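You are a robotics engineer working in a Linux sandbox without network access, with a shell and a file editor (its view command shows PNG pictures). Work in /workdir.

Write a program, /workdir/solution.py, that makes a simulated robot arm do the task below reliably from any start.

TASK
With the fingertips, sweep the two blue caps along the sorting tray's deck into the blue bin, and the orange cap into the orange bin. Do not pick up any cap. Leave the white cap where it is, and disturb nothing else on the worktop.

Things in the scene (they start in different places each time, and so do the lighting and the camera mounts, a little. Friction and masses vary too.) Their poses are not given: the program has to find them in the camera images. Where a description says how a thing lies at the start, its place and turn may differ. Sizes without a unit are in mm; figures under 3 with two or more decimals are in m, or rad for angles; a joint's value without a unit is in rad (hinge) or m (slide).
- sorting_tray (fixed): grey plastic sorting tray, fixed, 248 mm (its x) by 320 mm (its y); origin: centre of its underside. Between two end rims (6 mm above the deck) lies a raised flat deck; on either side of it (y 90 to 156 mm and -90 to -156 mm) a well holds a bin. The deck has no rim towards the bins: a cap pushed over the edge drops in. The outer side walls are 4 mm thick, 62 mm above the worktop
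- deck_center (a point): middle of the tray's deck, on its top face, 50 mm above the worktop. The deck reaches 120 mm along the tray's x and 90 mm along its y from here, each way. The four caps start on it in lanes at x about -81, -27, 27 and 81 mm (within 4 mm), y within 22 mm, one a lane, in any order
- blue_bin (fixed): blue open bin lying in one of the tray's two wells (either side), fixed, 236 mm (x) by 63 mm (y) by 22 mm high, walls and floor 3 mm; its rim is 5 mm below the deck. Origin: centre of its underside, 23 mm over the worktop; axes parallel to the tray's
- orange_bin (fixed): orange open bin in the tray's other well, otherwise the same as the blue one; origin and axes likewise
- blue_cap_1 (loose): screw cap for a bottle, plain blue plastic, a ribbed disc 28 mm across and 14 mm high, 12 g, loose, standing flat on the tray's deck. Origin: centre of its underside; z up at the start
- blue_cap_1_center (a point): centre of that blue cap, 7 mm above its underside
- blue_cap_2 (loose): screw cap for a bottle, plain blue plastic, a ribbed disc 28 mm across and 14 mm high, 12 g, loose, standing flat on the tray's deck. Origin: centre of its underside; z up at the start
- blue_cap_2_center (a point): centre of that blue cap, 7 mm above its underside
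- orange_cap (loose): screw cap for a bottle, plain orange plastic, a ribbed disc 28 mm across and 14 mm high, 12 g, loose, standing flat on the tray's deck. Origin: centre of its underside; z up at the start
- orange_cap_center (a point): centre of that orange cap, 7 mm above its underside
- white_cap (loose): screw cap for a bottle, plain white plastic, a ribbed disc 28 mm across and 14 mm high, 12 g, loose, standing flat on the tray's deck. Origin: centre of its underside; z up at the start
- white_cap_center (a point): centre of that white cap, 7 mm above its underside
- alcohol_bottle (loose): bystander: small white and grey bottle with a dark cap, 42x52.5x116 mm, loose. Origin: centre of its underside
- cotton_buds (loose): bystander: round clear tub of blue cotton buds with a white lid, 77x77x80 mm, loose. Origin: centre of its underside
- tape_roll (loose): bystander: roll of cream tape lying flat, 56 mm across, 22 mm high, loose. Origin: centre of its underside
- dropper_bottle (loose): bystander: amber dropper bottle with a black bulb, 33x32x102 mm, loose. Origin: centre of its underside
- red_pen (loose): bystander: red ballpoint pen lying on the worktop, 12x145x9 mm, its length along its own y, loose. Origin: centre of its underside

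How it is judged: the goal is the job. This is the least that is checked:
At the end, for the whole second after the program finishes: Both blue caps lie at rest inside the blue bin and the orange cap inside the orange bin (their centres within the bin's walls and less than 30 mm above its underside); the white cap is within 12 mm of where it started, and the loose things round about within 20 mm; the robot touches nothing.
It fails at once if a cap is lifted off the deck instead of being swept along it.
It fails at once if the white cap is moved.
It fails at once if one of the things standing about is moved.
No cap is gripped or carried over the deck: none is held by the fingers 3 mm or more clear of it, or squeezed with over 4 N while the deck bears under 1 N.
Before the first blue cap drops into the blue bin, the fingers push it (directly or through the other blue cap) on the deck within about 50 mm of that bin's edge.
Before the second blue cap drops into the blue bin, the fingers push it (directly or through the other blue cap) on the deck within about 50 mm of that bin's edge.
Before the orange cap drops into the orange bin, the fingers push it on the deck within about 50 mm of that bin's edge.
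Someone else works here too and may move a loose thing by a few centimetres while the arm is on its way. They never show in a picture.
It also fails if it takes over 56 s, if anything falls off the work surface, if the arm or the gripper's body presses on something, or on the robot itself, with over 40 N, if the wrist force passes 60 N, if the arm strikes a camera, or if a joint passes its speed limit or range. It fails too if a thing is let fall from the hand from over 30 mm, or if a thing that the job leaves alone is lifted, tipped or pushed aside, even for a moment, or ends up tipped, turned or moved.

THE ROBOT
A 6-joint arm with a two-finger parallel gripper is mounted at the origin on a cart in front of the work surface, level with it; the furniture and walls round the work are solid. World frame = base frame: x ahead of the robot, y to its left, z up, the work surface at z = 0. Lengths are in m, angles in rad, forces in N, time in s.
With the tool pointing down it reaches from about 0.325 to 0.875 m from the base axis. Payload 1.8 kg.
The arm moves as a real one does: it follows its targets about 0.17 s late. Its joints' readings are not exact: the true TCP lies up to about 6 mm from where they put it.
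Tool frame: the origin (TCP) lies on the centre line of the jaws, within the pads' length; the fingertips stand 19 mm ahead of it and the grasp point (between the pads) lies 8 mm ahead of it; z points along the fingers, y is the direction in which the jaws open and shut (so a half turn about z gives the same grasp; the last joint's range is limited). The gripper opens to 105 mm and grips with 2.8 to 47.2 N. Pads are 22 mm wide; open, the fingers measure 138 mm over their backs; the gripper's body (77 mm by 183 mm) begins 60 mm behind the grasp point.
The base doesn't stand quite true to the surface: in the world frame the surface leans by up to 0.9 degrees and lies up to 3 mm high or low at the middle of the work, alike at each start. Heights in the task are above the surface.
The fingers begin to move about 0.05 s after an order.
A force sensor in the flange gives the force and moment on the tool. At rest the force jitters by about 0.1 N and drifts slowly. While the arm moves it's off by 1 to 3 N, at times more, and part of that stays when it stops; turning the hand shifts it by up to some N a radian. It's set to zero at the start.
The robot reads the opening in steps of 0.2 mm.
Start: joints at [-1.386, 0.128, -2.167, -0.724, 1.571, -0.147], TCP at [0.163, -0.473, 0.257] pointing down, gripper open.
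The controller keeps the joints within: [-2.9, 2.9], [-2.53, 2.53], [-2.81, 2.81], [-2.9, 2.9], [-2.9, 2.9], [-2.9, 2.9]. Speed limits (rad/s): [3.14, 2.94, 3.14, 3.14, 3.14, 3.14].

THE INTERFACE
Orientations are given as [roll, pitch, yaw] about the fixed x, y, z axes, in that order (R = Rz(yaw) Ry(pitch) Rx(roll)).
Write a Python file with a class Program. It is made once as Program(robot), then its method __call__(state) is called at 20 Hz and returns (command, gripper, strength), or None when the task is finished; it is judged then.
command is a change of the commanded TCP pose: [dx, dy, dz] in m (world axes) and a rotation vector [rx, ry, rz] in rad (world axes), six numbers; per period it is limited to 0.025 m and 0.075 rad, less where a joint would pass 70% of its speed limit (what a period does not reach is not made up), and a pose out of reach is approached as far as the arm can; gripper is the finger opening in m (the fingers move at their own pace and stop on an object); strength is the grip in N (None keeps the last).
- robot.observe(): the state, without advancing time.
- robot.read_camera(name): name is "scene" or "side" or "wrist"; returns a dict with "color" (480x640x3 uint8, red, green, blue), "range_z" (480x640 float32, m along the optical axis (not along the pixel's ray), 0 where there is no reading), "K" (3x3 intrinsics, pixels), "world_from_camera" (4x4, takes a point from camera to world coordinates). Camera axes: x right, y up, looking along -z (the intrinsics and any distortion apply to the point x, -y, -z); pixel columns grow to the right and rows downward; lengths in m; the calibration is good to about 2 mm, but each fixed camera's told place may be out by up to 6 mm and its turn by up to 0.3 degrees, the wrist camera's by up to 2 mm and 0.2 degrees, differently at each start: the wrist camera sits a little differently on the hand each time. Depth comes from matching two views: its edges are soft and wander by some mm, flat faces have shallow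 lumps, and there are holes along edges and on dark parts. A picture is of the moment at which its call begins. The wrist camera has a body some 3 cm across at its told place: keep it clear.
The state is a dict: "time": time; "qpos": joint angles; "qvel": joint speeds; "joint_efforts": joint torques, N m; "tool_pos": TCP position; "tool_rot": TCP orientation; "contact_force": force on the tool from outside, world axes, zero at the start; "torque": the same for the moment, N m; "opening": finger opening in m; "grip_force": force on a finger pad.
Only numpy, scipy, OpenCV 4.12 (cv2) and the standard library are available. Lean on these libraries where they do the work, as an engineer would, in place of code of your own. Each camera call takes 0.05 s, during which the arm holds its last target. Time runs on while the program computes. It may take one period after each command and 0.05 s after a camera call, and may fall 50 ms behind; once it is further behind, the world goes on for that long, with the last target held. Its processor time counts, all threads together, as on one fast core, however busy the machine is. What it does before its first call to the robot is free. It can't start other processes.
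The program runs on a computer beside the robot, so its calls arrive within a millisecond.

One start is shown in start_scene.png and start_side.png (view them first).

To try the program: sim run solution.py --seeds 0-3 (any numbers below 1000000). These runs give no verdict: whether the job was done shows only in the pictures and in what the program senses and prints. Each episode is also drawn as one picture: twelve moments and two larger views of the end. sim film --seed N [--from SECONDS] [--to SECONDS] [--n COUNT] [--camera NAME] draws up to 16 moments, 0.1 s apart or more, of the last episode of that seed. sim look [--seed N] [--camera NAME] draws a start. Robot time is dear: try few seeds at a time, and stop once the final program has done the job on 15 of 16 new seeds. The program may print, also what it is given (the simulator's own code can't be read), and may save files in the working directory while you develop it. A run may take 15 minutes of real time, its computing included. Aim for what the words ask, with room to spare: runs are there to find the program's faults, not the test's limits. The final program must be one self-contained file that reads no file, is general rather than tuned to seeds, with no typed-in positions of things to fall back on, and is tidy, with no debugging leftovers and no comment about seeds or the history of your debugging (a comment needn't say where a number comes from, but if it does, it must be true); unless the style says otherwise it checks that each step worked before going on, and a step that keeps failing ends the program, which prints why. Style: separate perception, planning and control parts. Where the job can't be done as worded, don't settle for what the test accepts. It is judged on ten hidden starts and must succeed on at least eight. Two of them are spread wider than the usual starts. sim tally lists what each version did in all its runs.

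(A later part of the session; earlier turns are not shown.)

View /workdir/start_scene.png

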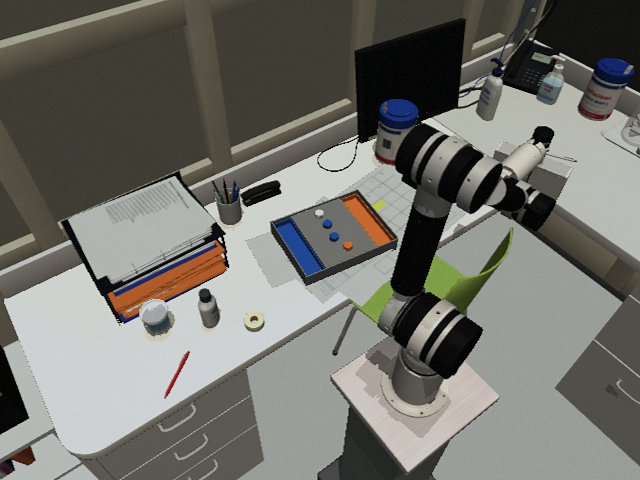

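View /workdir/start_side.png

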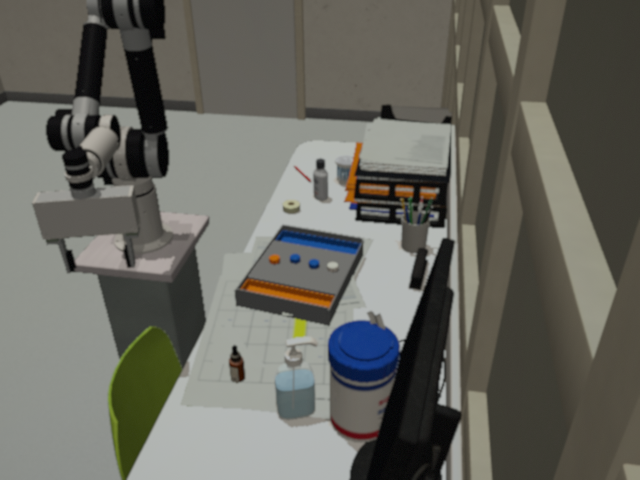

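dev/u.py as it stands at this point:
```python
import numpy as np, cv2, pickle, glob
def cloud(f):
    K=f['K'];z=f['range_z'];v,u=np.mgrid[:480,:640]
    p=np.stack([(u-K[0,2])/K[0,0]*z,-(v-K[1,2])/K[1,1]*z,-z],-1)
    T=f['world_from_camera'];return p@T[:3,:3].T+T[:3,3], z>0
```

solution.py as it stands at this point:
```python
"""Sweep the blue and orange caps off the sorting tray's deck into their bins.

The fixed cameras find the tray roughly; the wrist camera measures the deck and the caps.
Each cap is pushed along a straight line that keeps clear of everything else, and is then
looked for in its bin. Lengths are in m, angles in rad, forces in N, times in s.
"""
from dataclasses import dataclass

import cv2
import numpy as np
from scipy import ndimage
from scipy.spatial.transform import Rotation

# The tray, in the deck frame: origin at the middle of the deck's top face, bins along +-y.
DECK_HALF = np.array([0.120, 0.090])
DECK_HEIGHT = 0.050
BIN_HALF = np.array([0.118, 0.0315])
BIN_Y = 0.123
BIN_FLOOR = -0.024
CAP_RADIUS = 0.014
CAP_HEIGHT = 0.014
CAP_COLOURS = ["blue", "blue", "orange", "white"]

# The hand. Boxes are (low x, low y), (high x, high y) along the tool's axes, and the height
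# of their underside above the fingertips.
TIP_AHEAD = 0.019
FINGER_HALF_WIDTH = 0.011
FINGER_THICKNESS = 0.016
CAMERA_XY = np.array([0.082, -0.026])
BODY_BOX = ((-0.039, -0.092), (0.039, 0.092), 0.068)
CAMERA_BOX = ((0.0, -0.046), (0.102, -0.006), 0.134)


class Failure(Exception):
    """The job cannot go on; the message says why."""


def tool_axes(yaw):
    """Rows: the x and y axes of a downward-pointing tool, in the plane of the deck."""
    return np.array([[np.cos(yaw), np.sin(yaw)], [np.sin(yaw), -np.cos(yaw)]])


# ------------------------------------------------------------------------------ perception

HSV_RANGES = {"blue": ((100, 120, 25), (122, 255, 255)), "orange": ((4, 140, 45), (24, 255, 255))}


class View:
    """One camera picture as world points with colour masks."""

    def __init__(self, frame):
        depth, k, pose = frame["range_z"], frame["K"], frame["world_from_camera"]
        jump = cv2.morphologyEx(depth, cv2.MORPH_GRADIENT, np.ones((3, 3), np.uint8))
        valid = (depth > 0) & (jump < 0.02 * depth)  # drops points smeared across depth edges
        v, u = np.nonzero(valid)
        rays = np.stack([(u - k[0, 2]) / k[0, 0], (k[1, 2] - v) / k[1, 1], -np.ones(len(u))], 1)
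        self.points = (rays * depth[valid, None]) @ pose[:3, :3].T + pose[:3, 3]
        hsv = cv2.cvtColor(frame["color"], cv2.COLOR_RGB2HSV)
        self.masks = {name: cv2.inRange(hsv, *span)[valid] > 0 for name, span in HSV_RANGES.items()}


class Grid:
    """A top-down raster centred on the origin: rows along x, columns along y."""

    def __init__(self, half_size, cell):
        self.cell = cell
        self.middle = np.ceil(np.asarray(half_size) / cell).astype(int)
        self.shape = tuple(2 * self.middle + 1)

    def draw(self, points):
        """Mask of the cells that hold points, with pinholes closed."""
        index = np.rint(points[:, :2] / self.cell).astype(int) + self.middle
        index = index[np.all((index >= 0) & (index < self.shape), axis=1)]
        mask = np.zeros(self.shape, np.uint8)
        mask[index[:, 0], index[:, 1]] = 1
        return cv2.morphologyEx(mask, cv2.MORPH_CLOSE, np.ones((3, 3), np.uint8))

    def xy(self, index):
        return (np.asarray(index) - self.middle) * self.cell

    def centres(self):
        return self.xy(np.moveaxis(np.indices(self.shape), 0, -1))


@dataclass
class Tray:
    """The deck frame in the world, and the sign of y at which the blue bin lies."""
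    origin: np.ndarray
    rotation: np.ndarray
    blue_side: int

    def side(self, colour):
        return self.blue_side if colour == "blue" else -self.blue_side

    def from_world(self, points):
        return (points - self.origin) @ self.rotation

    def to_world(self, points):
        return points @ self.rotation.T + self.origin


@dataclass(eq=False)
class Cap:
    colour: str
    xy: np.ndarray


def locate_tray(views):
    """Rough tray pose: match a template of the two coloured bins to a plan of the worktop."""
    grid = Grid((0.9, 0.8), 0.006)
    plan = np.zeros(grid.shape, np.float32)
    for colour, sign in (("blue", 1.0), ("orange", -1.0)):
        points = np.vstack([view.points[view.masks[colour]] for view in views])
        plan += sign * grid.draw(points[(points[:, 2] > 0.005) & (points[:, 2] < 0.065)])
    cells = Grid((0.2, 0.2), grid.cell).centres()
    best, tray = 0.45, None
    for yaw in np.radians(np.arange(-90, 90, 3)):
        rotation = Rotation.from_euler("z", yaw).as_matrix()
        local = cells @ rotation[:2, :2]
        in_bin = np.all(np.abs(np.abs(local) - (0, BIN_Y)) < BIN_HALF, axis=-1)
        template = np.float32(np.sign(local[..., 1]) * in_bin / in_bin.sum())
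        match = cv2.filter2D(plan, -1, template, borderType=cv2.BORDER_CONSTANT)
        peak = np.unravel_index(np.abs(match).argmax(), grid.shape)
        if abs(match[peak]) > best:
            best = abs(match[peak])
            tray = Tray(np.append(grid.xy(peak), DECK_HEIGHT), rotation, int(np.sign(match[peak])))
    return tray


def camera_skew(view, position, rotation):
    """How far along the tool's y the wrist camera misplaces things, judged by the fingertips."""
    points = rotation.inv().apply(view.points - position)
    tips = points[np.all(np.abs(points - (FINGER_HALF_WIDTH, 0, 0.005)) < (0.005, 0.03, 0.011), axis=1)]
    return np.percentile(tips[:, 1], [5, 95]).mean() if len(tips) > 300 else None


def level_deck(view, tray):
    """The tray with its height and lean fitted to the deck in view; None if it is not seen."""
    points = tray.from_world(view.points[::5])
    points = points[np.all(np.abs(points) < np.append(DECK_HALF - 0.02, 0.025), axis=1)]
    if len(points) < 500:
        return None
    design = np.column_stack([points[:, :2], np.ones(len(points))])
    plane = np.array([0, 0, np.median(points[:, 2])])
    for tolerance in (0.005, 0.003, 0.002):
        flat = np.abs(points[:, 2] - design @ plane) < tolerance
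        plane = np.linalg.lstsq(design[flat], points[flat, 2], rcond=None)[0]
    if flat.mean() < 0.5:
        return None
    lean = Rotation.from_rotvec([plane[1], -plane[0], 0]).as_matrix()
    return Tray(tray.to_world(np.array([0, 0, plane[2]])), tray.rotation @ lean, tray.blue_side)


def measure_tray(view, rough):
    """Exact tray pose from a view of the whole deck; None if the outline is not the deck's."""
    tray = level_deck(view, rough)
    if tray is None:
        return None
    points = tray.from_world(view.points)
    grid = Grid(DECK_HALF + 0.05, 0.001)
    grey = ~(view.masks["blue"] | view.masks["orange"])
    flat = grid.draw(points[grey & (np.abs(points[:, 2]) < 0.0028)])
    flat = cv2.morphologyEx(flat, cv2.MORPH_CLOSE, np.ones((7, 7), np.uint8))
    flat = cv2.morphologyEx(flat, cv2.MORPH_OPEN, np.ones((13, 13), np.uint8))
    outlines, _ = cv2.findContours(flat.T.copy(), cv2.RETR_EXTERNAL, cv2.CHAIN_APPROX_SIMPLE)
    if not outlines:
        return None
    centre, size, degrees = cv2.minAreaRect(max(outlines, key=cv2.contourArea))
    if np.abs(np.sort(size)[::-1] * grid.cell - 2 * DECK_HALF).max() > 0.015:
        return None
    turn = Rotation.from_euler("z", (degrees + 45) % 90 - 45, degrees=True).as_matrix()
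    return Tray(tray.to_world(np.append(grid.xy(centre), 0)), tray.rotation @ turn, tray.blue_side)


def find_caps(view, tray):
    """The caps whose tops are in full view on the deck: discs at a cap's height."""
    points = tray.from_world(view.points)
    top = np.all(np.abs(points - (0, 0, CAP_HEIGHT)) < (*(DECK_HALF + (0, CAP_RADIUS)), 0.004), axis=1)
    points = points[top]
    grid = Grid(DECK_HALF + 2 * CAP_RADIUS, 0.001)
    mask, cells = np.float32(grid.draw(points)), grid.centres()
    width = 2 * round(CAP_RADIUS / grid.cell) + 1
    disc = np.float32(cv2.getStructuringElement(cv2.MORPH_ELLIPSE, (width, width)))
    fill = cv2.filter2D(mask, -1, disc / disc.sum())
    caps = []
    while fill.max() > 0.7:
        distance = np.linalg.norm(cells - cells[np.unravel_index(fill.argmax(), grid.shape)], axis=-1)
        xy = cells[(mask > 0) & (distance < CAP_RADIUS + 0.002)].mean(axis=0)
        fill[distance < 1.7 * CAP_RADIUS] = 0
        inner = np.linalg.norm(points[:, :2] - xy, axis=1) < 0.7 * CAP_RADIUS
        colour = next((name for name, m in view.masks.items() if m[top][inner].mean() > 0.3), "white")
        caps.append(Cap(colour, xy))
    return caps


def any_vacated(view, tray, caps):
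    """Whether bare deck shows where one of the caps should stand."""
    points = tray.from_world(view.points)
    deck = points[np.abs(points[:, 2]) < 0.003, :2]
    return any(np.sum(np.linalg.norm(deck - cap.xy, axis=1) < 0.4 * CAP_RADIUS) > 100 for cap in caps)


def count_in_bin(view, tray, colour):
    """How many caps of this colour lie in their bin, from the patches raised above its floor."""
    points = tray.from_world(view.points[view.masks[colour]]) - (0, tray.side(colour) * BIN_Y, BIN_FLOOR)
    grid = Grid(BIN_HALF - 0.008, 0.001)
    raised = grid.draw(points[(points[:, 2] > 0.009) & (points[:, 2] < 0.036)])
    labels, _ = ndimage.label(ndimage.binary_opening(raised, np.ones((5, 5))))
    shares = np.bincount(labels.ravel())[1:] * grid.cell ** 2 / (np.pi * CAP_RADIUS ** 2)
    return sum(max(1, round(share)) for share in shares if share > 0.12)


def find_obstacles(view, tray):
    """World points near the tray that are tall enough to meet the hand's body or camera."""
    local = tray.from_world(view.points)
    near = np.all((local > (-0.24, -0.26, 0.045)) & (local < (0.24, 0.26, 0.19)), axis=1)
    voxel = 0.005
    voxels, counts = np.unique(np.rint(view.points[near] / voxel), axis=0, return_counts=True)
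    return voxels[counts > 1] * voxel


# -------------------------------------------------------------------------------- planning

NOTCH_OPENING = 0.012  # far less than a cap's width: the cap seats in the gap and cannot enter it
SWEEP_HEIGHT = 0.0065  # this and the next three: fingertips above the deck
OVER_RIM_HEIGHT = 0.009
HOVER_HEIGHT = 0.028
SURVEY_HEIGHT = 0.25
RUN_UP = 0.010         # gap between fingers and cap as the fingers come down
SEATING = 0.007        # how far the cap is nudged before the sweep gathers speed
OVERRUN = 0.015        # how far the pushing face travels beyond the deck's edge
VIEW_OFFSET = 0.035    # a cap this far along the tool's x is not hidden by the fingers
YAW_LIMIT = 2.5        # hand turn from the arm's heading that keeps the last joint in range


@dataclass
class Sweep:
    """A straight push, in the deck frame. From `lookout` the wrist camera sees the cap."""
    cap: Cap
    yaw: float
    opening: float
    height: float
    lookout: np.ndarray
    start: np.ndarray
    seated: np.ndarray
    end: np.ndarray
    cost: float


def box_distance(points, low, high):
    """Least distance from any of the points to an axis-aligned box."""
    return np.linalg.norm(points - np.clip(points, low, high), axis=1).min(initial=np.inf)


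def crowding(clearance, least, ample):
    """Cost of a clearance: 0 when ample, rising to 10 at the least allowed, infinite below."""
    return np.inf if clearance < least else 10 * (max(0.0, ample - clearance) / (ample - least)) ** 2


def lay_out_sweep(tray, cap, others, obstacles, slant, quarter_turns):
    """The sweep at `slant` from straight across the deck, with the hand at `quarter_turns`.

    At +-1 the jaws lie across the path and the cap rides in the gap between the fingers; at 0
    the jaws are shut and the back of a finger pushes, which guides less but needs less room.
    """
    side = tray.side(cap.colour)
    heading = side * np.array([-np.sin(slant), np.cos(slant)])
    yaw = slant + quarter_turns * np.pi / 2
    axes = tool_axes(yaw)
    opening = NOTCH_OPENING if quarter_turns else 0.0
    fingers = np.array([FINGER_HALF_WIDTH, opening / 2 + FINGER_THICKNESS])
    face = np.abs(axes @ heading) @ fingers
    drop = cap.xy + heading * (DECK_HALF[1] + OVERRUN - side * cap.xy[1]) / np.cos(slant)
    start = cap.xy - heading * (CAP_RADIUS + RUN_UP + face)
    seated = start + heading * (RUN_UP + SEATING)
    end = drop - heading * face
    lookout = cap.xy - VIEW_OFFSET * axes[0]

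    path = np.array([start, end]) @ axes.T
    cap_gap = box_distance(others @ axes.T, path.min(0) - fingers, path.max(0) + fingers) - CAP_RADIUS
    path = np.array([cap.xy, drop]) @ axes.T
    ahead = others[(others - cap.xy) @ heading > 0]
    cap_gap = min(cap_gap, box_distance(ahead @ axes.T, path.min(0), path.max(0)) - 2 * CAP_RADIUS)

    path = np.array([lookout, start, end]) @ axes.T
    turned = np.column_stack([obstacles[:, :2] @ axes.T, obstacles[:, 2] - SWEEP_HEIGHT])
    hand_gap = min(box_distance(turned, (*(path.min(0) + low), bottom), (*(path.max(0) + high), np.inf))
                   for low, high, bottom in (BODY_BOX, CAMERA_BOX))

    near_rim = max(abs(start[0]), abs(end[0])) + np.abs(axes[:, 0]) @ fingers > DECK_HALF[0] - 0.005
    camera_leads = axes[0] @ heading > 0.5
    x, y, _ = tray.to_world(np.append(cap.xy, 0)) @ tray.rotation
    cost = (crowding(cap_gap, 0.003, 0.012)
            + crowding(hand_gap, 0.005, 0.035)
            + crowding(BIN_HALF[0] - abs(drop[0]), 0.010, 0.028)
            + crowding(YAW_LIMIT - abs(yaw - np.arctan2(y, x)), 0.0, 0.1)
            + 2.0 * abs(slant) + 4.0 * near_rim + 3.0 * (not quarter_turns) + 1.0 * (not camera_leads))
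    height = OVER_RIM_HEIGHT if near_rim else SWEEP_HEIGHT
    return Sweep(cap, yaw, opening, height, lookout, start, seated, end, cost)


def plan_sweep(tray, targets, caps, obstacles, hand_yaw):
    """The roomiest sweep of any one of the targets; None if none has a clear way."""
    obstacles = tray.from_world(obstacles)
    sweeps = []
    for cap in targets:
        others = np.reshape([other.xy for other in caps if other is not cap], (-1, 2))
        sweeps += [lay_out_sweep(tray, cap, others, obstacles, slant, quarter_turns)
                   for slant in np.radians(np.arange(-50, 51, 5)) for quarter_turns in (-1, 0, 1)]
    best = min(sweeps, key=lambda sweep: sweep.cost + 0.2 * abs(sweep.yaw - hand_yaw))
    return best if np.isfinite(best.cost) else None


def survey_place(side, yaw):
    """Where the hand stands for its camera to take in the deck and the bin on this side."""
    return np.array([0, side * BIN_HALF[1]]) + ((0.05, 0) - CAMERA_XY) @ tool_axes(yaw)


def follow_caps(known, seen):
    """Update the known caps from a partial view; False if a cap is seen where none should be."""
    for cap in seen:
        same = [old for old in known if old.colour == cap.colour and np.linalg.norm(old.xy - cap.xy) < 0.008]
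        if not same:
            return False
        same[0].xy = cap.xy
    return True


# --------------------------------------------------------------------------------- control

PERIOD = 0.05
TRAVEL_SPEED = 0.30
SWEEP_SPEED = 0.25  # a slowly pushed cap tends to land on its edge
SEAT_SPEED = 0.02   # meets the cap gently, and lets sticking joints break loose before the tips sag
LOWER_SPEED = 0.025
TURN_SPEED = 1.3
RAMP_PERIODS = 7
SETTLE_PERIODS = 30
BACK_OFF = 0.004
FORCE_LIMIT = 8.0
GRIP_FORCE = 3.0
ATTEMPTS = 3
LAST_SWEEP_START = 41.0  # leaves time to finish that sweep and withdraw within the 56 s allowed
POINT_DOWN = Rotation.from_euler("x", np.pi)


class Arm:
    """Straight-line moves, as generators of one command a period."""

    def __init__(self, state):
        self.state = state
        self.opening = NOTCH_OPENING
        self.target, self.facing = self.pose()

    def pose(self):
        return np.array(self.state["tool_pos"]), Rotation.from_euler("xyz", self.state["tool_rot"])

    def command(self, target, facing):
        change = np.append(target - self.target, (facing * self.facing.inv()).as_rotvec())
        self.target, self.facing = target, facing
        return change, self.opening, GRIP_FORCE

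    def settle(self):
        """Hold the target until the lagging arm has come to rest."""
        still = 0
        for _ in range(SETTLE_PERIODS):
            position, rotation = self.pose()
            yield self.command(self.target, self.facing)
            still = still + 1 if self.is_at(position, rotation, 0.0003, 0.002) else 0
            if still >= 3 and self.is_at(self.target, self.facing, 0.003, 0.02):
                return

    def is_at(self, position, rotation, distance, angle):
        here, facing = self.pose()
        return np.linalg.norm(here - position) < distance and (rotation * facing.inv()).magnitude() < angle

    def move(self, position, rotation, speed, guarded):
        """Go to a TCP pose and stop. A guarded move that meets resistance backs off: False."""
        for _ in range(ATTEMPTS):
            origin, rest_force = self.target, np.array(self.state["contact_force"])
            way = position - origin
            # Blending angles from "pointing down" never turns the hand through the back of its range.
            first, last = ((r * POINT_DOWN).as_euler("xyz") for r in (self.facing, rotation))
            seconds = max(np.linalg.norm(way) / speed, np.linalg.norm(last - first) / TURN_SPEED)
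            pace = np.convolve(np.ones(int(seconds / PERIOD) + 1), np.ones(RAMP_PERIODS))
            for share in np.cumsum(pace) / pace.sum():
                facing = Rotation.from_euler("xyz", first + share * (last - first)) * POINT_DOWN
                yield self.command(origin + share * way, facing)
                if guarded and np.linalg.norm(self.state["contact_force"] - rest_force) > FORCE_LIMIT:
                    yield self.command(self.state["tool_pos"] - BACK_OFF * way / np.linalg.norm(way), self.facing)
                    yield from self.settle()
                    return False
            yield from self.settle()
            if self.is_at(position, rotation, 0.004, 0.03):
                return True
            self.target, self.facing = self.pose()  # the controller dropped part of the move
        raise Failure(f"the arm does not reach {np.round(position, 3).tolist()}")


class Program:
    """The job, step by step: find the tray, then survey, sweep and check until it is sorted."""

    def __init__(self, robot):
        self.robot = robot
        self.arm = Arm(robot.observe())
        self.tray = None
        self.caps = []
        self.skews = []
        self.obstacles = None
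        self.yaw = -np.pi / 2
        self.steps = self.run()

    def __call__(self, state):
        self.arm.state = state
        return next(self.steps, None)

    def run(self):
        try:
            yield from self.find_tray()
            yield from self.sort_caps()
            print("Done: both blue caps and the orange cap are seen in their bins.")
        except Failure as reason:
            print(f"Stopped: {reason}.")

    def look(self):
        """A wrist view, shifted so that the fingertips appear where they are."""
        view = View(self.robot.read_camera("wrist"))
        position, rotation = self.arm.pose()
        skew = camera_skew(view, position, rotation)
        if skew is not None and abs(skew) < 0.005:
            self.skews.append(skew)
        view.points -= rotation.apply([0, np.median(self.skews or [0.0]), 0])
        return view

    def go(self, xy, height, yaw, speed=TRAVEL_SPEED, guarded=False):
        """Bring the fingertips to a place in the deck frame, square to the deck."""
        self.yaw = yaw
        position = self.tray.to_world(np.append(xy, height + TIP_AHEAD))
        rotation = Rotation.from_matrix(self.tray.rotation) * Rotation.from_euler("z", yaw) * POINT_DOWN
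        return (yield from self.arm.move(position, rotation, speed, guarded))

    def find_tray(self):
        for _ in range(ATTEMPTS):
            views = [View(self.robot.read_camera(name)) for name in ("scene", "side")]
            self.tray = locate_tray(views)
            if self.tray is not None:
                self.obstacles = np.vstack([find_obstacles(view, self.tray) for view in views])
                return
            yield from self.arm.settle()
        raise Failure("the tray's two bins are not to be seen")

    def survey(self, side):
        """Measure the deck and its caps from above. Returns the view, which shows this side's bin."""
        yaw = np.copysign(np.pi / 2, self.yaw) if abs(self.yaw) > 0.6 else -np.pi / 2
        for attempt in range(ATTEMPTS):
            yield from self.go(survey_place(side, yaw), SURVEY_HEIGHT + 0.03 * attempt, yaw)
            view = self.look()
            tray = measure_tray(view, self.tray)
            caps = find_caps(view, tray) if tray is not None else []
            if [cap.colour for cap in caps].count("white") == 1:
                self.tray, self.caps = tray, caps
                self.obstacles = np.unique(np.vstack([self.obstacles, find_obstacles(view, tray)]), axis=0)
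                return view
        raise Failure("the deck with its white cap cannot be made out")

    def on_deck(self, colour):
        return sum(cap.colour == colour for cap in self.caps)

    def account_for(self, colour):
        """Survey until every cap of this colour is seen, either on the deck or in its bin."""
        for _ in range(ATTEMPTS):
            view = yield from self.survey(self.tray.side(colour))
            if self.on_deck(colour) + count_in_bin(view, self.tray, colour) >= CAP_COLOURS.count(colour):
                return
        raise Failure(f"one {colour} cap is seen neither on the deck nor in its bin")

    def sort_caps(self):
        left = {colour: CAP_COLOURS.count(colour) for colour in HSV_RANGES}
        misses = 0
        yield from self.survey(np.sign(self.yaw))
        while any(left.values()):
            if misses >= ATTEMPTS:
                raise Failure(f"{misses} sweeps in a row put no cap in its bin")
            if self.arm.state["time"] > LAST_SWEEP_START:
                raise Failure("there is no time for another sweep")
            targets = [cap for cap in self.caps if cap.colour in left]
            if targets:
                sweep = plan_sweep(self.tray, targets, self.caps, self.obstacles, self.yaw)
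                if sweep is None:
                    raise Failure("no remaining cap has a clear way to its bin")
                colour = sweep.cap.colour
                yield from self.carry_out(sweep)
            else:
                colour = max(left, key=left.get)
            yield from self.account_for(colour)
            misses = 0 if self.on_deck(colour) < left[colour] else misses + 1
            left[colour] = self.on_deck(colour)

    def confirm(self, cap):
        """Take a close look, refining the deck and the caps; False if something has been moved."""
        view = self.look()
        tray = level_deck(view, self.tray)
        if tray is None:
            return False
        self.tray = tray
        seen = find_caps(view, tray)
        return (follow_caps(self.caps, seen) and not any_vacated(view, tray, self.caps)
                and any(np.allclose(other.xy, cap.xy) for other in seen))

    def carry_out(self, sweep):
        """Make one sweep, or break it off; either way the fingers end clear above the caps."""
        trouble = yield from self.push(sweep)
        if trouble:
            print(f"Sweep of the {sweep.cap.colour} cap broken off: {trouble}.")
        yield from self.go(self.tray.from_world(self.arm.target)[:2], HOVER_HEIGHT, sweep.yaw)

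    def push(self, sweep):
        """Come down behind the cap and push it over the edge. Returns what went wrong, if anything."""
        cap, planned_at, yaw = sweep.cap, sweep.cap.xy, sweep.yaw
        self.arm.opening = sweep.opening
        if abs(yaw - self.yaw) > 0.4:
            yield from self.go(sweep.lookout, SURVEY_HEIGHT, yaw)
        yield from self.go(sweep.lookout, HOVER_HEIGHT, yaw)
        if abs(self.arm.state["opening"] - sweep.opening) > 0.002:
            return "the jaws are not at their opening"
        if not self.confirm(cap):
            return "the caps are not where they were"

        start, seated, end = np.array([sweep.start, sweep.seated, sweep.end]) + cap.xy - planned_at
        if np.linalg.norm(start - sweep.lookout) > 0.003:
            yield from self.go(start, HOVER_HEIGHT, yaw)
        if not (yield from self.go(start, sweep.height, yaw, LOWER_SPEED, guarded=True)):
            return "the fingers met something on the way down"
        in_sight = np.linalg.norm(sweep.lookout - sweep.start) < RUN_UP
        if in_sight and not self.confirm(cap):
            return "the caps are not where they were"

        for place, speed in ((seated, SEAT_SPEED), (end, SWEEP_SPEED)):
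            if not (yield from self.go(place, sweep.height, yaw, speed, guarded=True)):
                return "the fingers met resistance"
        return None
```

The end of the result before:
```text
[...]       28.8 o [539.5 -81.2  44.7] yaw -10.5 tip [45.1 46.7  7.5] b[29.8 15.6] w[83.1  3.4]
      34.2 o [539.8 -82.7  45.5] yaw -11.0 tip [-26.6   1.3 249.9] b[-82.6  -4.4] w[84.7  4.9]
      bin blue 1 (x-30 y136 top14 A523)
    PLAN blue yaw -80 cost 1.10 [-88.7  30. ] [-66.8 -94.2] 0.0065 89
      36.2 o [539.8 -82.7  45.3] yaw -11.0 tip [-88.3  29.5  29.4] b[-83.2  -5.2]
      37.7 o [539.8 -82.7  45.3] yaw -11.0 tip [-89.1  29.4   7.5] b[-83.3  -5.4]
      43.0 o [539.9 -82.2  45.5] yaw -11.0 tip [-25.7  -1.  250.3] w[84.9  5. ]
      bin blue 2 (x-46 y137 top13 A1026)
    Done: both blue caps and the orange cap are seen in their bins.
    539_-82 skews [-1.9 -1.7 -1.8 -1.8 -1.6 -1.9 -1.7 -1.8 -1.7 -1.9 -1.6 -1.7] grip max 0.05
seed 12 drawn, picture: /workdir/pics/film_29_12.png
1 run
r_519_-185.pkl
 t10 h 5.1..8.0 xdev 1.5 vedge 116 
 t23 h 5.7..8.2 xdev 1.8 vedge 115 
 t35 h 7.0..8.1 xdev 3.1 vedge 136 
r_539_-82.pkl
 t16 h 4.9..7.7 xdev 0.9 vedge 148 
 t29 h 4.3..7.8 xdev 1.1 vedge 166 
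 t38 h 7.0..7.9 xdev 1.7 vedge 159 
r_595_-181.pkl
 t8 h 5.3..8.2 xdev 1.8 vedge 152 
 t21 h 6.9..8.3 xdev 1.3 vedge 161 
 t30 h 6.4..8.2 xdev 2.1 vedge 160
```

```bash
cd /workdir/dev; cat > f.py <<'E'
import sys;sys.path.append('..')
from solution import *
from u import *
import collections
np.set_printoptions(precision=3,suppress=True)
rng=np.random.default_rng(0)
VS=[]
for fn in sorted(glob.glob('start_*')):
    d=pickle.load(open(fn,'rb'));V=[View(d[n]) for n in('scene','side')]
    V.append(View(pickle.load(open('w_557.pkl','rb'))[1]['wrist']))
    for v in V:v.points=v.points[(v.points[:,2]>.08)&(v.points[:,2]<.25)]
    VS.append(V)
for pert in (0,1):
  C=collections.Counter()
  for i in range(250):
    T=Tray(np.array([rng.uniform(.46,.63),rng.uniform(-.3,.06),.042]),Rotation.from_euler('z',rng.uniform(-.45,.45)).as_matrix(),rng.choice([-1,1]))
    ob=np.vstack([find_obstacles(v,T) for v in VS[i%6]])
    if np.all(abs(T.from_world(ob)[:,:2])<(.124,.16),1).sum()>5:continue
    caps=[Cap(c,np.array([x+rng.uniform(-.004,.004),rng.uniform(-.022,.022)])) for c,x in zip(rng.permutation(CAP_COLOURS),(-.081,-.027,.027,.081))]
    while pert:
        k=caps[rng.integers(4)];a=rng.uniform(0,6.28);p=k.xy+rng.uniform(.02,.045)*np.array([np.cos(a),np.sin(a)])
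        if abs(p[0])<.105 and all(np.linalg.norm(p-o.xy)>.031 for o in caps if o is not k):k.xy=p;break
    y=-1.57;C['n']+=1
    while len(caps)>1:
        s=plan_sweep(T,[c for c in caps if c.colour!='white'],caps,ob,y)
        if s is None:C['stuck']+=1;print(T.origin,T.blue_side,[(c.colour[0],c.xy) for c in caps]);break
        C['flat' if s.opening==0 else 'lead' if np.linalg.norm(s.lookout-s.start)<.01 else 'trail']+=1;C['cost>6']+=s.cost>6
        caps.remove(s.cap);y=s.yaw
  print(pert,C)
E
python3 f.py
```

```text
0 Counter({'lead': 667, 'n': 229, 'trail': 13, 'flat': 7, 'cost>6': np.int64(3)})
[ 0.515 -0.03   0.042] 1 [('w', array([0.056, 0.01 ])), ('b', array([ 0.081, -0.021]))]
[ 0.614 -0.071  0.042] 1 [('b', array([-0.084, -0.005])), ('w', array([-0.056,  0.016]))]
[ 0.567 -0.112  0.042] -1 [('w', array([0.026, 0.013])), ('o', array([ 0.048, -0.01 ]))]
1 Counter({'lead': 578, 'n': 227, 'flat': 93, 'cost>6': np.int64(32), 'trail': 7, 'stuck': 3})
```

```bash
cd /workdir; python3 - <<'E'
s=open('solution.py').read()
def r(a,b):
    global s
    assert s.count(a)==1,a
    s=s.replace(a,b)
r('''            yield from self.sort_caps()
            print("Done: both blue caps and the orange cap are seen in their bins.")
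''','''            yield from self.survey(np.sign(self.yaw))
            white_at_first = self.white_place()
            yield from self.sort_caps()
            shift = np.linalg.norm(self.white_place() - white_at_first)
            print("Done: both blue caps and the orange cap were seen in their bins; "
                  f"the white cap measures {1000 * shift:.0f} mm from where it was first seen.")
''')
r('''        misses = 0
        yield from self.survey(np.sign(self.yaw))
''','''        misses = 0
''')
r('''    def on_deck(''','''    def white_place(self):
        return next(cap.xy for cap in self.caps if cap.colour == "white")

    def on_deck(''')
open('solution.py','w').write(s)
E
sim run solution.py --seeds 100-107
```

```text
seed 100: ran (33.17 s, 0.12 s of it while the program computed)
  peaks (forces smoothed over 0.04 s; joint_speed as a share of its limit): {'wrist_N': 1.4, 'joint_speed': 0.41}
  printed:
    Done: both blue caps and the orange cap were seen in their bins; the white cap measures 2 mm from where it was first seen.
seed 101: ran (32.99 s, 0.19 s of it while the program computed)
  peaks (forces smoothed over 0.04 s; joint_speed as a share of its limit): {'wrist_N': 1.35, 'joint_speed': 0.42}
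  printed:
    Done: both blue caps and the orange cap were seen in their bins; the white cap measures 2 mm from where it was first seen.
seed 102: ran (34.18 s, 0.18 s of it while the program computed)
  peaks (forces smoothed over 0.04 s; joint_speed as a share of its limit): {'wrist_N': 1.19, 'joint_speed': 0.43}
  printed:
    Done: both blue caps and the orange cap were seen in their bins; the white cap measures 3 mm from where it was first seen.
seed 103: ran (32.55 s, 0.1 s of it while the program computed)
  peaks (forces smoothed over 0.04 s; joint_speed as a share of its limit): {'wrist_N': 1.43, 'joint_speed': 0.41}
  printed:
    Done: both blue caps and the orange cap were seen in their bins; the white cap measures 3 mm from where it was first seen.
seed 104: ran (33.4 s, 0.2 s of it while the program computed)
  peaks (forces smoothed over 0.04 s; joint_speed as a share of its limit): {'wrist_N': 1.38, 'joint_speed': 0.42}
  printed:
    Done: both blue caps and the orange cap were seen in their bins; the white cap measures 3 mm from where it was first seen.
seed 105: ran (34.46 s, 0.21 s of it while the program computed)
  peaks (forces smoothed over 0.04 s; joint_speed as a share of its limit): {'wrist_N': 1.28, 'joint_speed': 0.46}
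  printed:
    Done: both blue caps and the orange cap were seen in their bins; the white cap measures 2 mm from where it was first seen.
seed 106: ran (34.04 s, 0.24 s of it while the program computed)
  peaks (forces smoothed over 0.04 s; joint_speed as a share of its limit): {'wrist_N': 1.35, 'joint_speed': 0.41}
  printed:
    Done: both blue caps and the orange cap were seen in their bins; the white cap measures 2 mm from where it was first seen.
seed 107: ran (34.03 s, 0.17 s of it while the program computed)
  peaks (forces smoothed over 0.04 s; joint_speed as a share of its limit): {'wrist_N': 1.16, 'joint_speed': 0.43}
  printed:
    Done: both blue caps and the orange cap were seen in their bins; the white cap measures 3 mm from where it was first seen.
seed 100 drawn, picture: /workdir/pics/film_37_100.png
seed 101 drawn, picture: /workdir/pics/film_37_101.png
seed 102 drawn, picture: /workdir/pics/film_37_102.png
seed 103 drawn, picture: /workdir/pics/film_37_103.png
seed 104 drawn, picture: /workdir/pics/film_37_104.png
seed 105 drawn, picture: /workdir/pics/film_37_105.png
seed 106 drawn, picture: /workdir/pics/film_37_106.png
seed 107 drawn, picture: /workdir/pics/film_37_107.png
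8 run
```

```bash
cd /workdir; sim run solution.py --seeds 108-115 | grep -v drawn; python3 -c "
import cv2,glob,numpy as np
I=[cv2.resize(cv2.imread(glob.glob('pics/film_*_%d.png'%s)[0])[675:],(900,338),interpolation=cv2.INTER_AREA) for s in range(100,116)]
for n in (0,1):cv2.imwrite('dev/end%d.png'%n,np.vstack([np.hstack(I[8*n+2*i:8*n+2*i+2]) for i in range(4)]))
"; sim tally | tail -8
```

View /workdir/dev/end0.png

View /workdir/dev/end1.png

```text
seed 108: ran (33.86 s, 0.26 s of it while the program computed)
  peaks (forces smoothed over 0.04 s; joint_speed as a share of its limit): {'wrist_N': 1.46, 'joint_speed': 0.41}
  printed:
    Done: both blue caps and the orange cap were seen in their bins; the white cap measures 2 mm from where it was first seen.
seed 109: ran (34.68 s, 0.28 s of it while the program computed)
  peaks (forces smoothed over 0.04 s; joint_speed as a share of its limit): {'wrist_N': 1.19, 'joint_speed': 0.42}
  printed:
    Done: both blue caps and the orange cap were seen in their bins; the white cap measures 3 mm from where it was first seen.
seed 110: ran (33.27 s, 0.42 s of it while the program computed)
  peaks (forces smoothed over 0.04 s; joint_speed as a share of its limit): {'wrist_N': 1.26, 'joint_speed': 0.41}
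  printed:
    Done: both blue caps and the orange cap were seen in their bins; the white cap measures 2 mm from where it was first seen.
seed 111: ran (33.1 s, 0.2 s of it while the program computed)
  peaks (forces smoothed over 0.04 s; joint_speed as a share of its limit): {'wrist_N': 1.2, 'joint_speed': 0.42}
  printed:
    Done: both blue caps and the orange cap were seen in their bins; the white cap measures 2 mm from where it was first seen.
seed 112: ran (34.8 s, 0.2 s of it while the program computed)
  peaks (forces smoothed over 0.04 s; joint_speed as a share of its limit): {'wrist_N': 1.37, 'joint_speed': 0.42}
  printed:
    Done: both blue caps and the orange cap were seen in their bins; the white cap measures 2 mm from where it was first seen.
seed 113: ran (33.39 s, 0.19 s of it while the program computed)
  peaks (forces smoothed over 0.04 s; joint_speed as a share of its limit): {'wrist_N': 1.19, 'joint_speed': 0.45}
  printed:
    Done: both blue caps and the orange cap were seen in their bins; the white cap measures 0 mm from where it was first seen.
seed 114: ran (33.45 s, 0.25 s of it while the program computed)
  peaks (forces smoothed over 0.04 s; joint_speed as a share of its limit): {'wrist_N': 1.23, 'joint_speed': 0.43}
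  printed:
    Done: both blue caps and the orange cap were seen in their bins; the white cap measures 4 mm from where it was first seen.
seed 115: ran (33.85 s, 0.2 s of it while the program computed)
  peaks (forces smoothed over 0.04 s; joint_speed as a share of its limit): {'wrist_N': 1.24, 'joint_speed': 0.41}
  printed:
    Done: both blue caps and the orange cap were seen in their bins; the white cap measures 2 mm from where it was first seen.
8 run
version 5, dev/e1.py: 2 runs, on seeds 4-5; peak wrist force 2 N, highest fall 3 mm, largest shift of a thing to be left alone 0 mm
version 6, dev/e2.py: 2 runs, on seeds 6-7; peak wrist force 1 N, highest fall 2 mm, largest shift of a thing to be left alone 0 mm
version 7, dev/dbg.py: 4 runs, on seeds 4,6,8-9; peak wrist force 1 N, highest fall 3 mm, largest shift of a thing to be left alone 0 mm
version 8, dev/e1.py: 3 runs, on seeds 6,8-9; peak wrist force 1 N, highest fall 4 mm, largest shift of a thing to be left alone 0 mm
version 9, dev/e1.py: 1 runs, on seeds 10; peak wrist force 1 N, highest fall 2 mm, largest shift of a thing to be left alone 0 mm
version 10, dev/e2.py: 1 runs, on seeds 11; peak wrist force 1 N, highest fall 5 mm, largest shift of a thing to be left alone 0 mm
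version 11, dev/e3.py: 1 runs, on seeds 12; peak wrist force 1 N, highest fall 2 mm, largest shift of a thing to be left alone 0 mm
version 12, solution.py as it stands: 16 runs, on seeds 100-115; peak wrist force 2 N, highest fall 5 mm, largest shift of a thing to be left alone 0 mm
```

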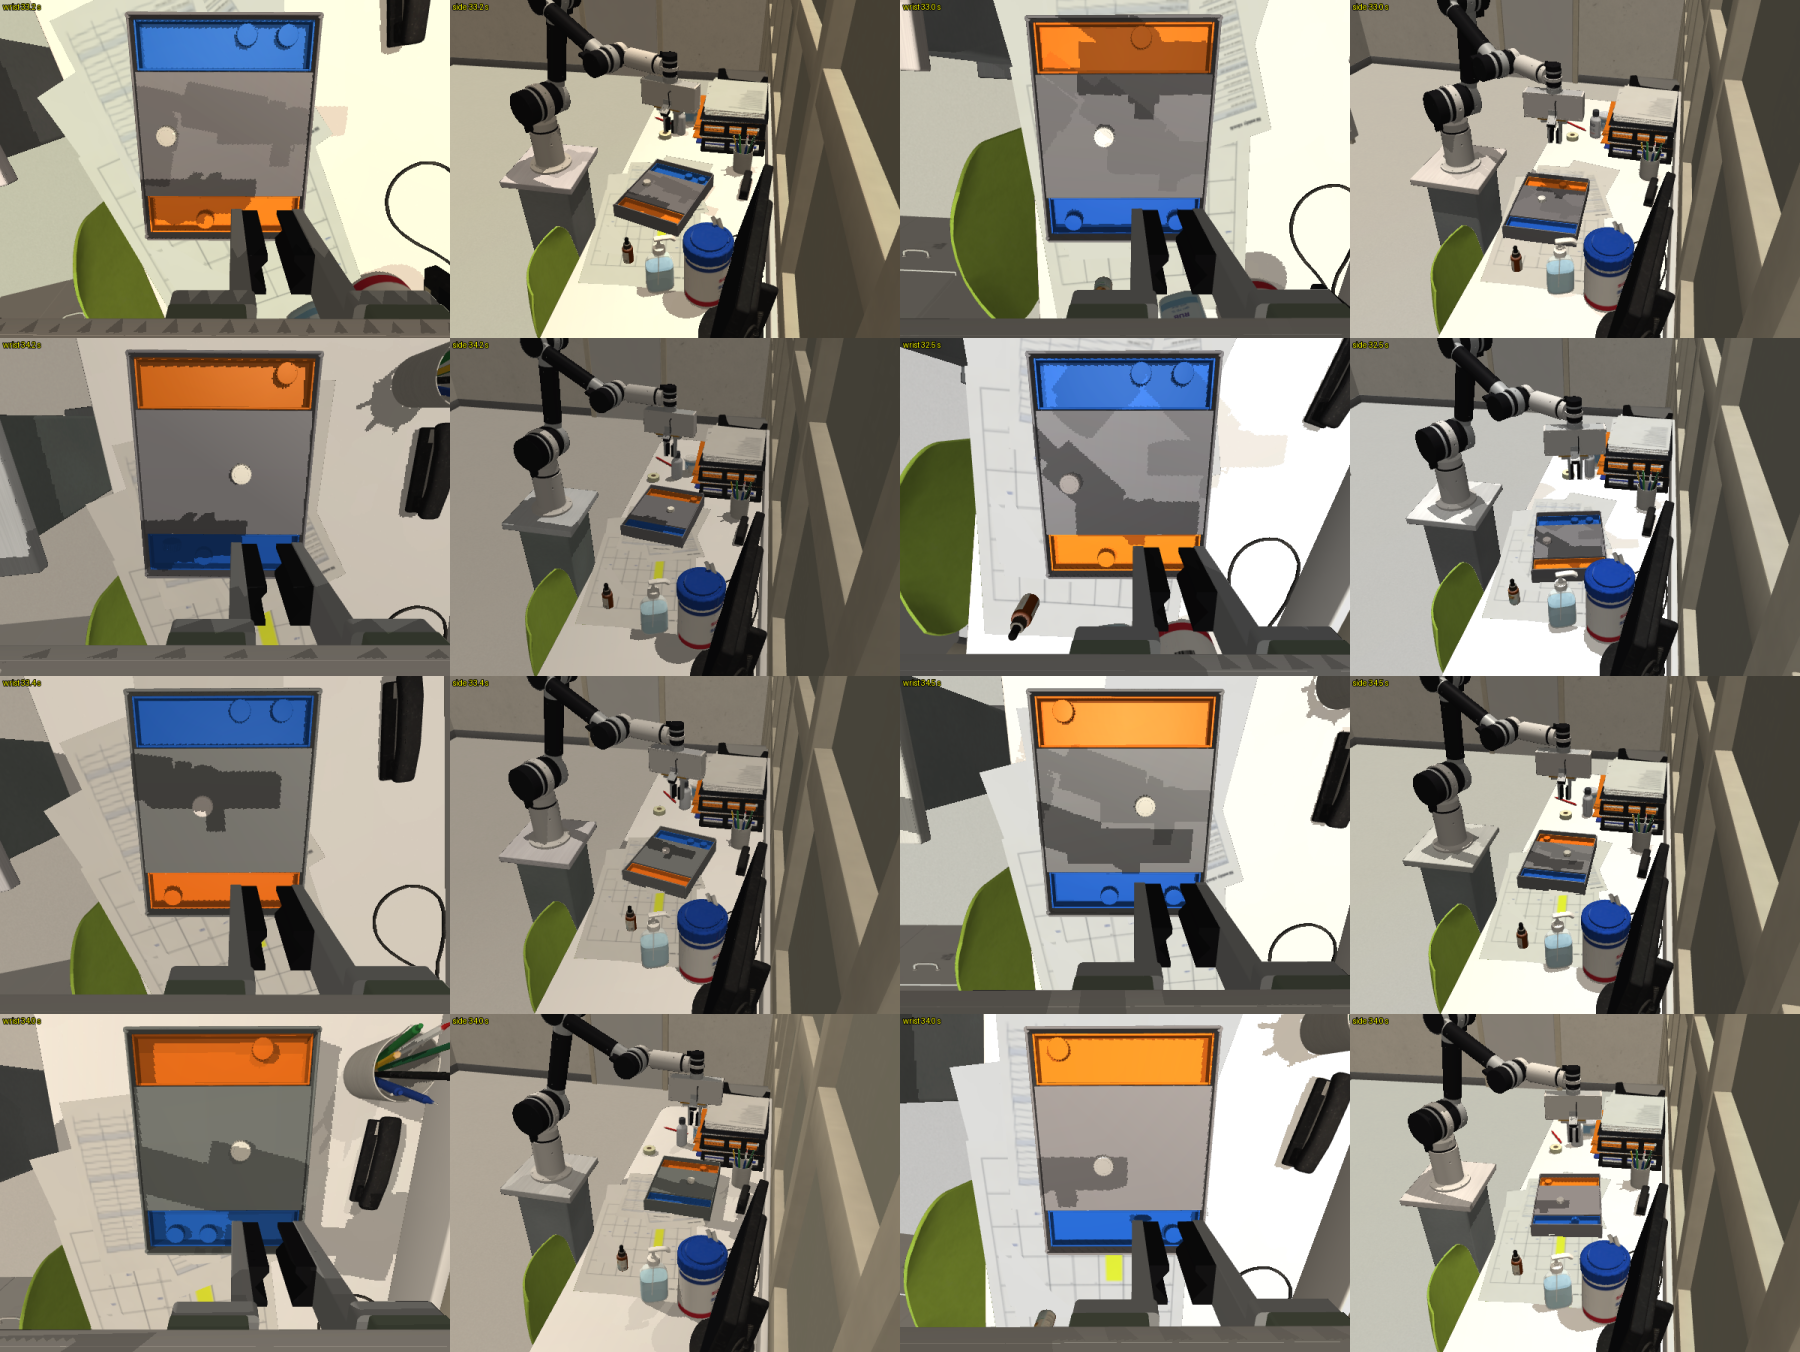

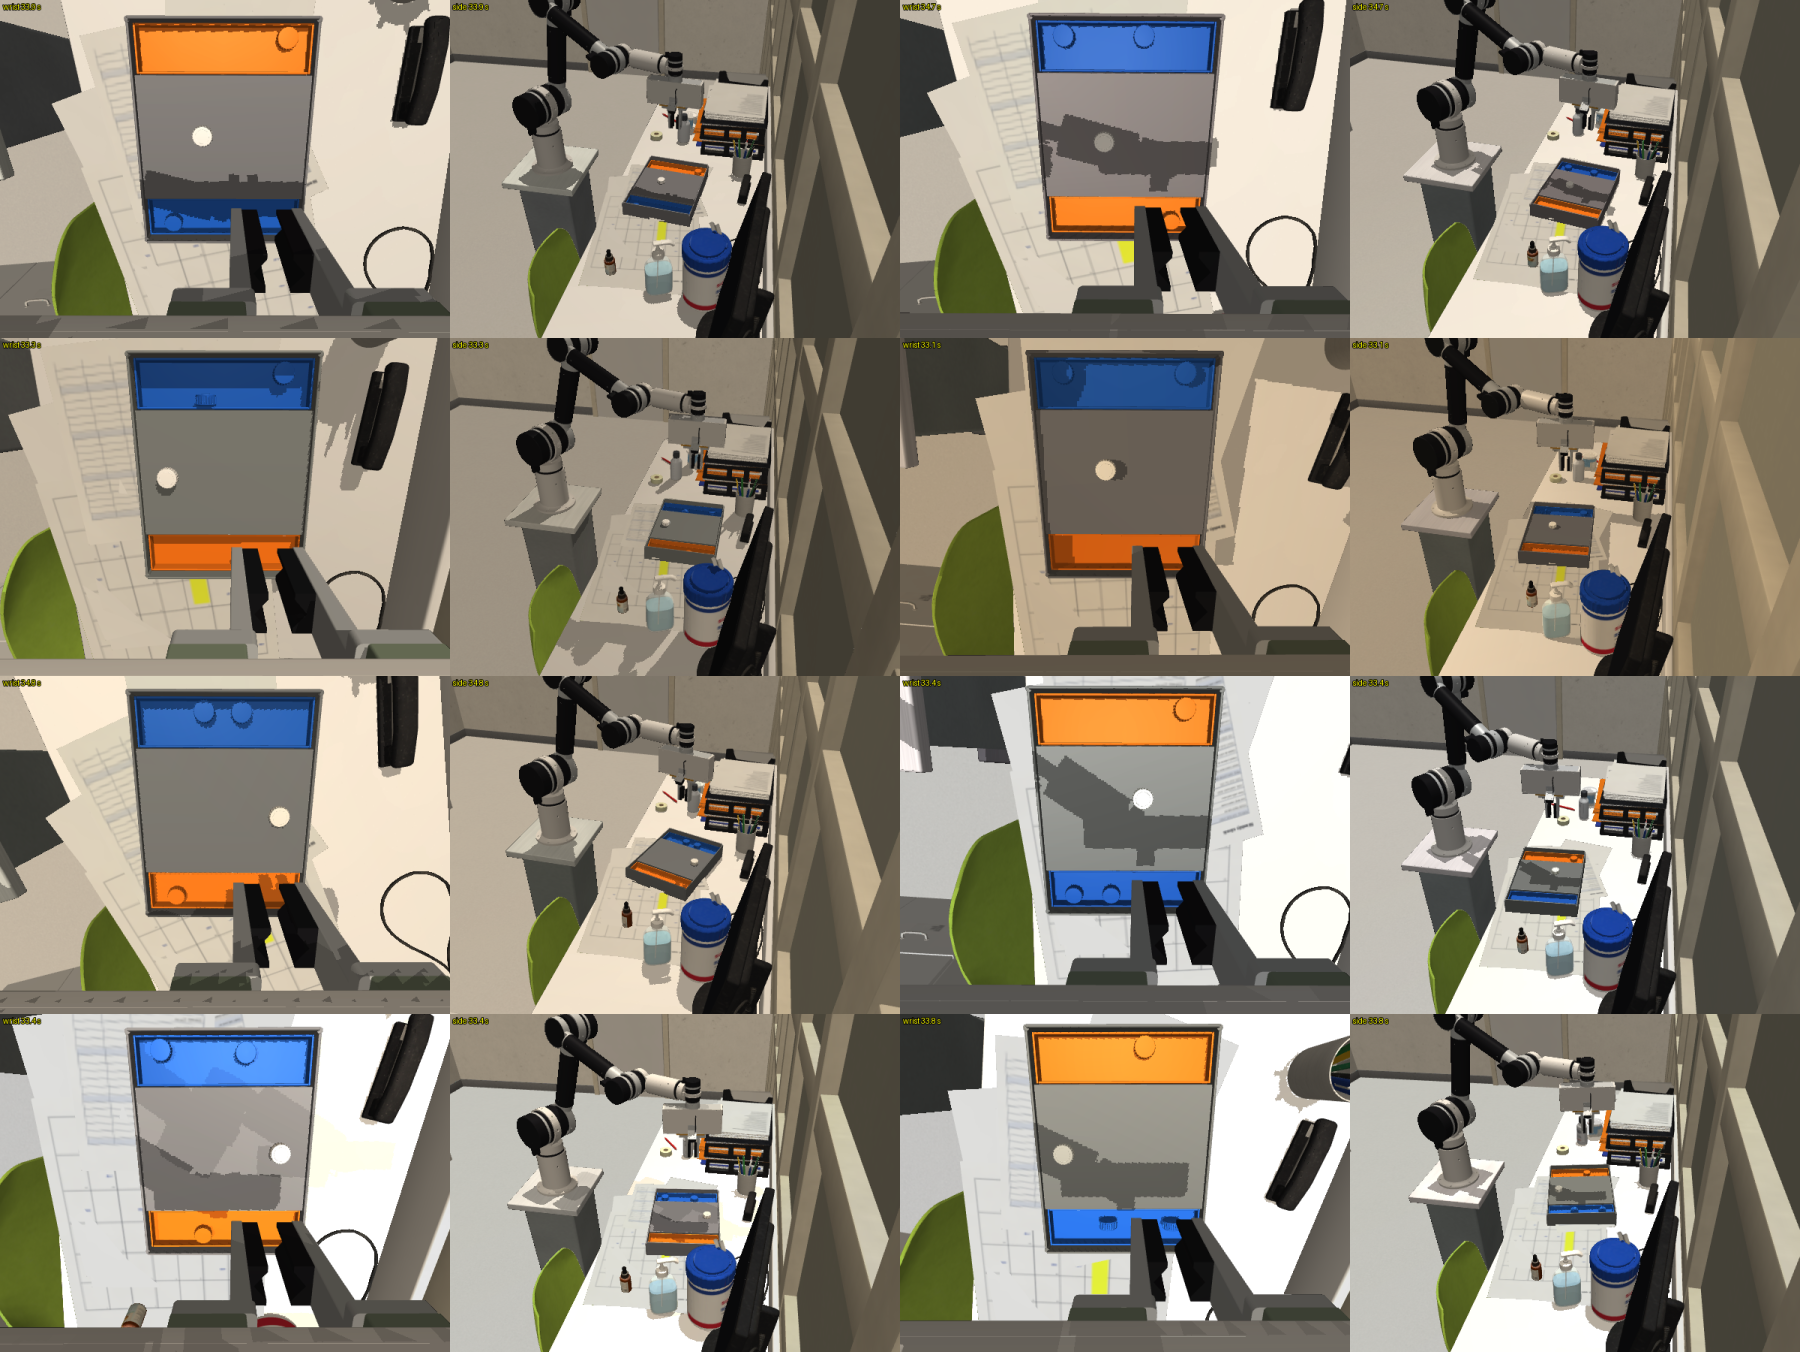

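```bash
cd /workdir; sim tally; grep -nE "seed|pickle|open\(|debug" solution.py; wc -l solution.py; grep -n "#" solution.py
```

```text
version 1, dev/cap.py: 6 runs, on seeds 0-5; peak wrist force 0 N, highest fall 0 mm, largest shift of a thing to be left alone 0 mm
version 2, dev/p1.py: 3 runs, on seeds 0-2; peak wrist force 32 N, highest fall 0 mm, largest shift of a thing to be left alone 0 mm
version 3, dev/dbg.py: 4 runs, on seeds 0-3; peak wrist force 2 N, highest fall 2 mm, largest shift of a thing to be left alone 0 mm
version 4, dev/dbg.py: 2 runs, on seeds 1-2; peak wrist force 1 N, highest fall 3 mm, largest shift of a thing to be left alone 0 mm
version 5, dev/e1.py: 2 runs, on seeds 4-5; peak wrist force 2 N, highest fall 3 mm, largest shift of a thing to be left alone 0 mm
version 6, dev/e2.py: 2 runs, on seeds 6-7; peak wrist force 1 N, highest fall 2 mm, largest shift of a thing to be left alone 0 mm
version 7, dev/dbg.py: 4 runs, on seeds 4,6,8-9; peak wrist force 1 N, highest fall 3 mm, largest shift of a thing to be left alone 0 mm
version 8, dev/e1.py: 3 runs, on seeds 6,8-9; peak wrist force 1 N, highest fall 4 mm, largest shift of a thing to be left alone 0 mm
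version 9, dev/e1.py: 1 runs, on seeds 10; peak wrist force 1 N, highest fall 2 mm, largest shift of a thing to be left alone 0 mm
version 10, dev/e2.py: 1 runs, on seeds 11; peak wrist force 1 N, highest fall 5 mm, largest shift of a thing to be left alone 0 mm
version 11, dev/e3.py: 1 runs, on seeds 12; peak wrist force 1 N, highest fall 2 mm, largest shift of a thing to be left alone 0 mm
version 12, solution.py as it stands: 16 runs, on seeds 100-115; peak wrist force 2 N, highest fall 5 mm, largest shift of a thing to be left alone 0 mm
547 solution.py
14:# The tray, in the deck frame: origin at the middle of the deck's top face, bins along +-y.
24:# The hand. Boxes are (low x, low y), (high x, high y) along the tool's axes, and the height
25:# of their underside above the fingertips.
43:# ------------------------------------------------------------------------------ perception
54:        valid = (depth > 0) & (jump < 0.02 * depth)  # drops points smeared across depth edges
222:# -------------------------------------------------------------------------------- planning
224:NOTCH_OPENING = 0.012  # far less than a cap's width: the cap seats in the gap and cannot enter it
225:SWEEP_HEIGHT = 0.0065  # this and the next three: fingertips above the deck
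229:RUN_UP = 0.010         # gap between fingers and cap as the fingers come down
230:SEATING = 0.007        # how far the cap is nudged before the sweep gathers speed
231:OVERRUN = 0.015        # how far the pushing face travels beyond the deck's edge
232:VIEW_OFFSET = 0.035    # a cap this far along the tool's x is not hidden by the fingers
233:YAW_LIMIT = 2.5        # hand turn from the arm's heading that keeps the last joint in range
329:# --------------------------------------------------------------------------------- control
333:SWEEP_SPEED = 0.25  # a slowly pushed cap tends to land on its edge
334:SEAT_SPEED = 0.02   # meets the cap gently, and lets sticking joints break loose before the tips sag
343:LAST_SWEEP_START = 41.0  # leaves time to finish that sweep and withdraw within the 56 s allowed
382:            # Blending angles from "pointing down" never turns the hand through the back of its range.
396:            self.target, self.facing = self.pose()  # the controller dropped part of the move
```

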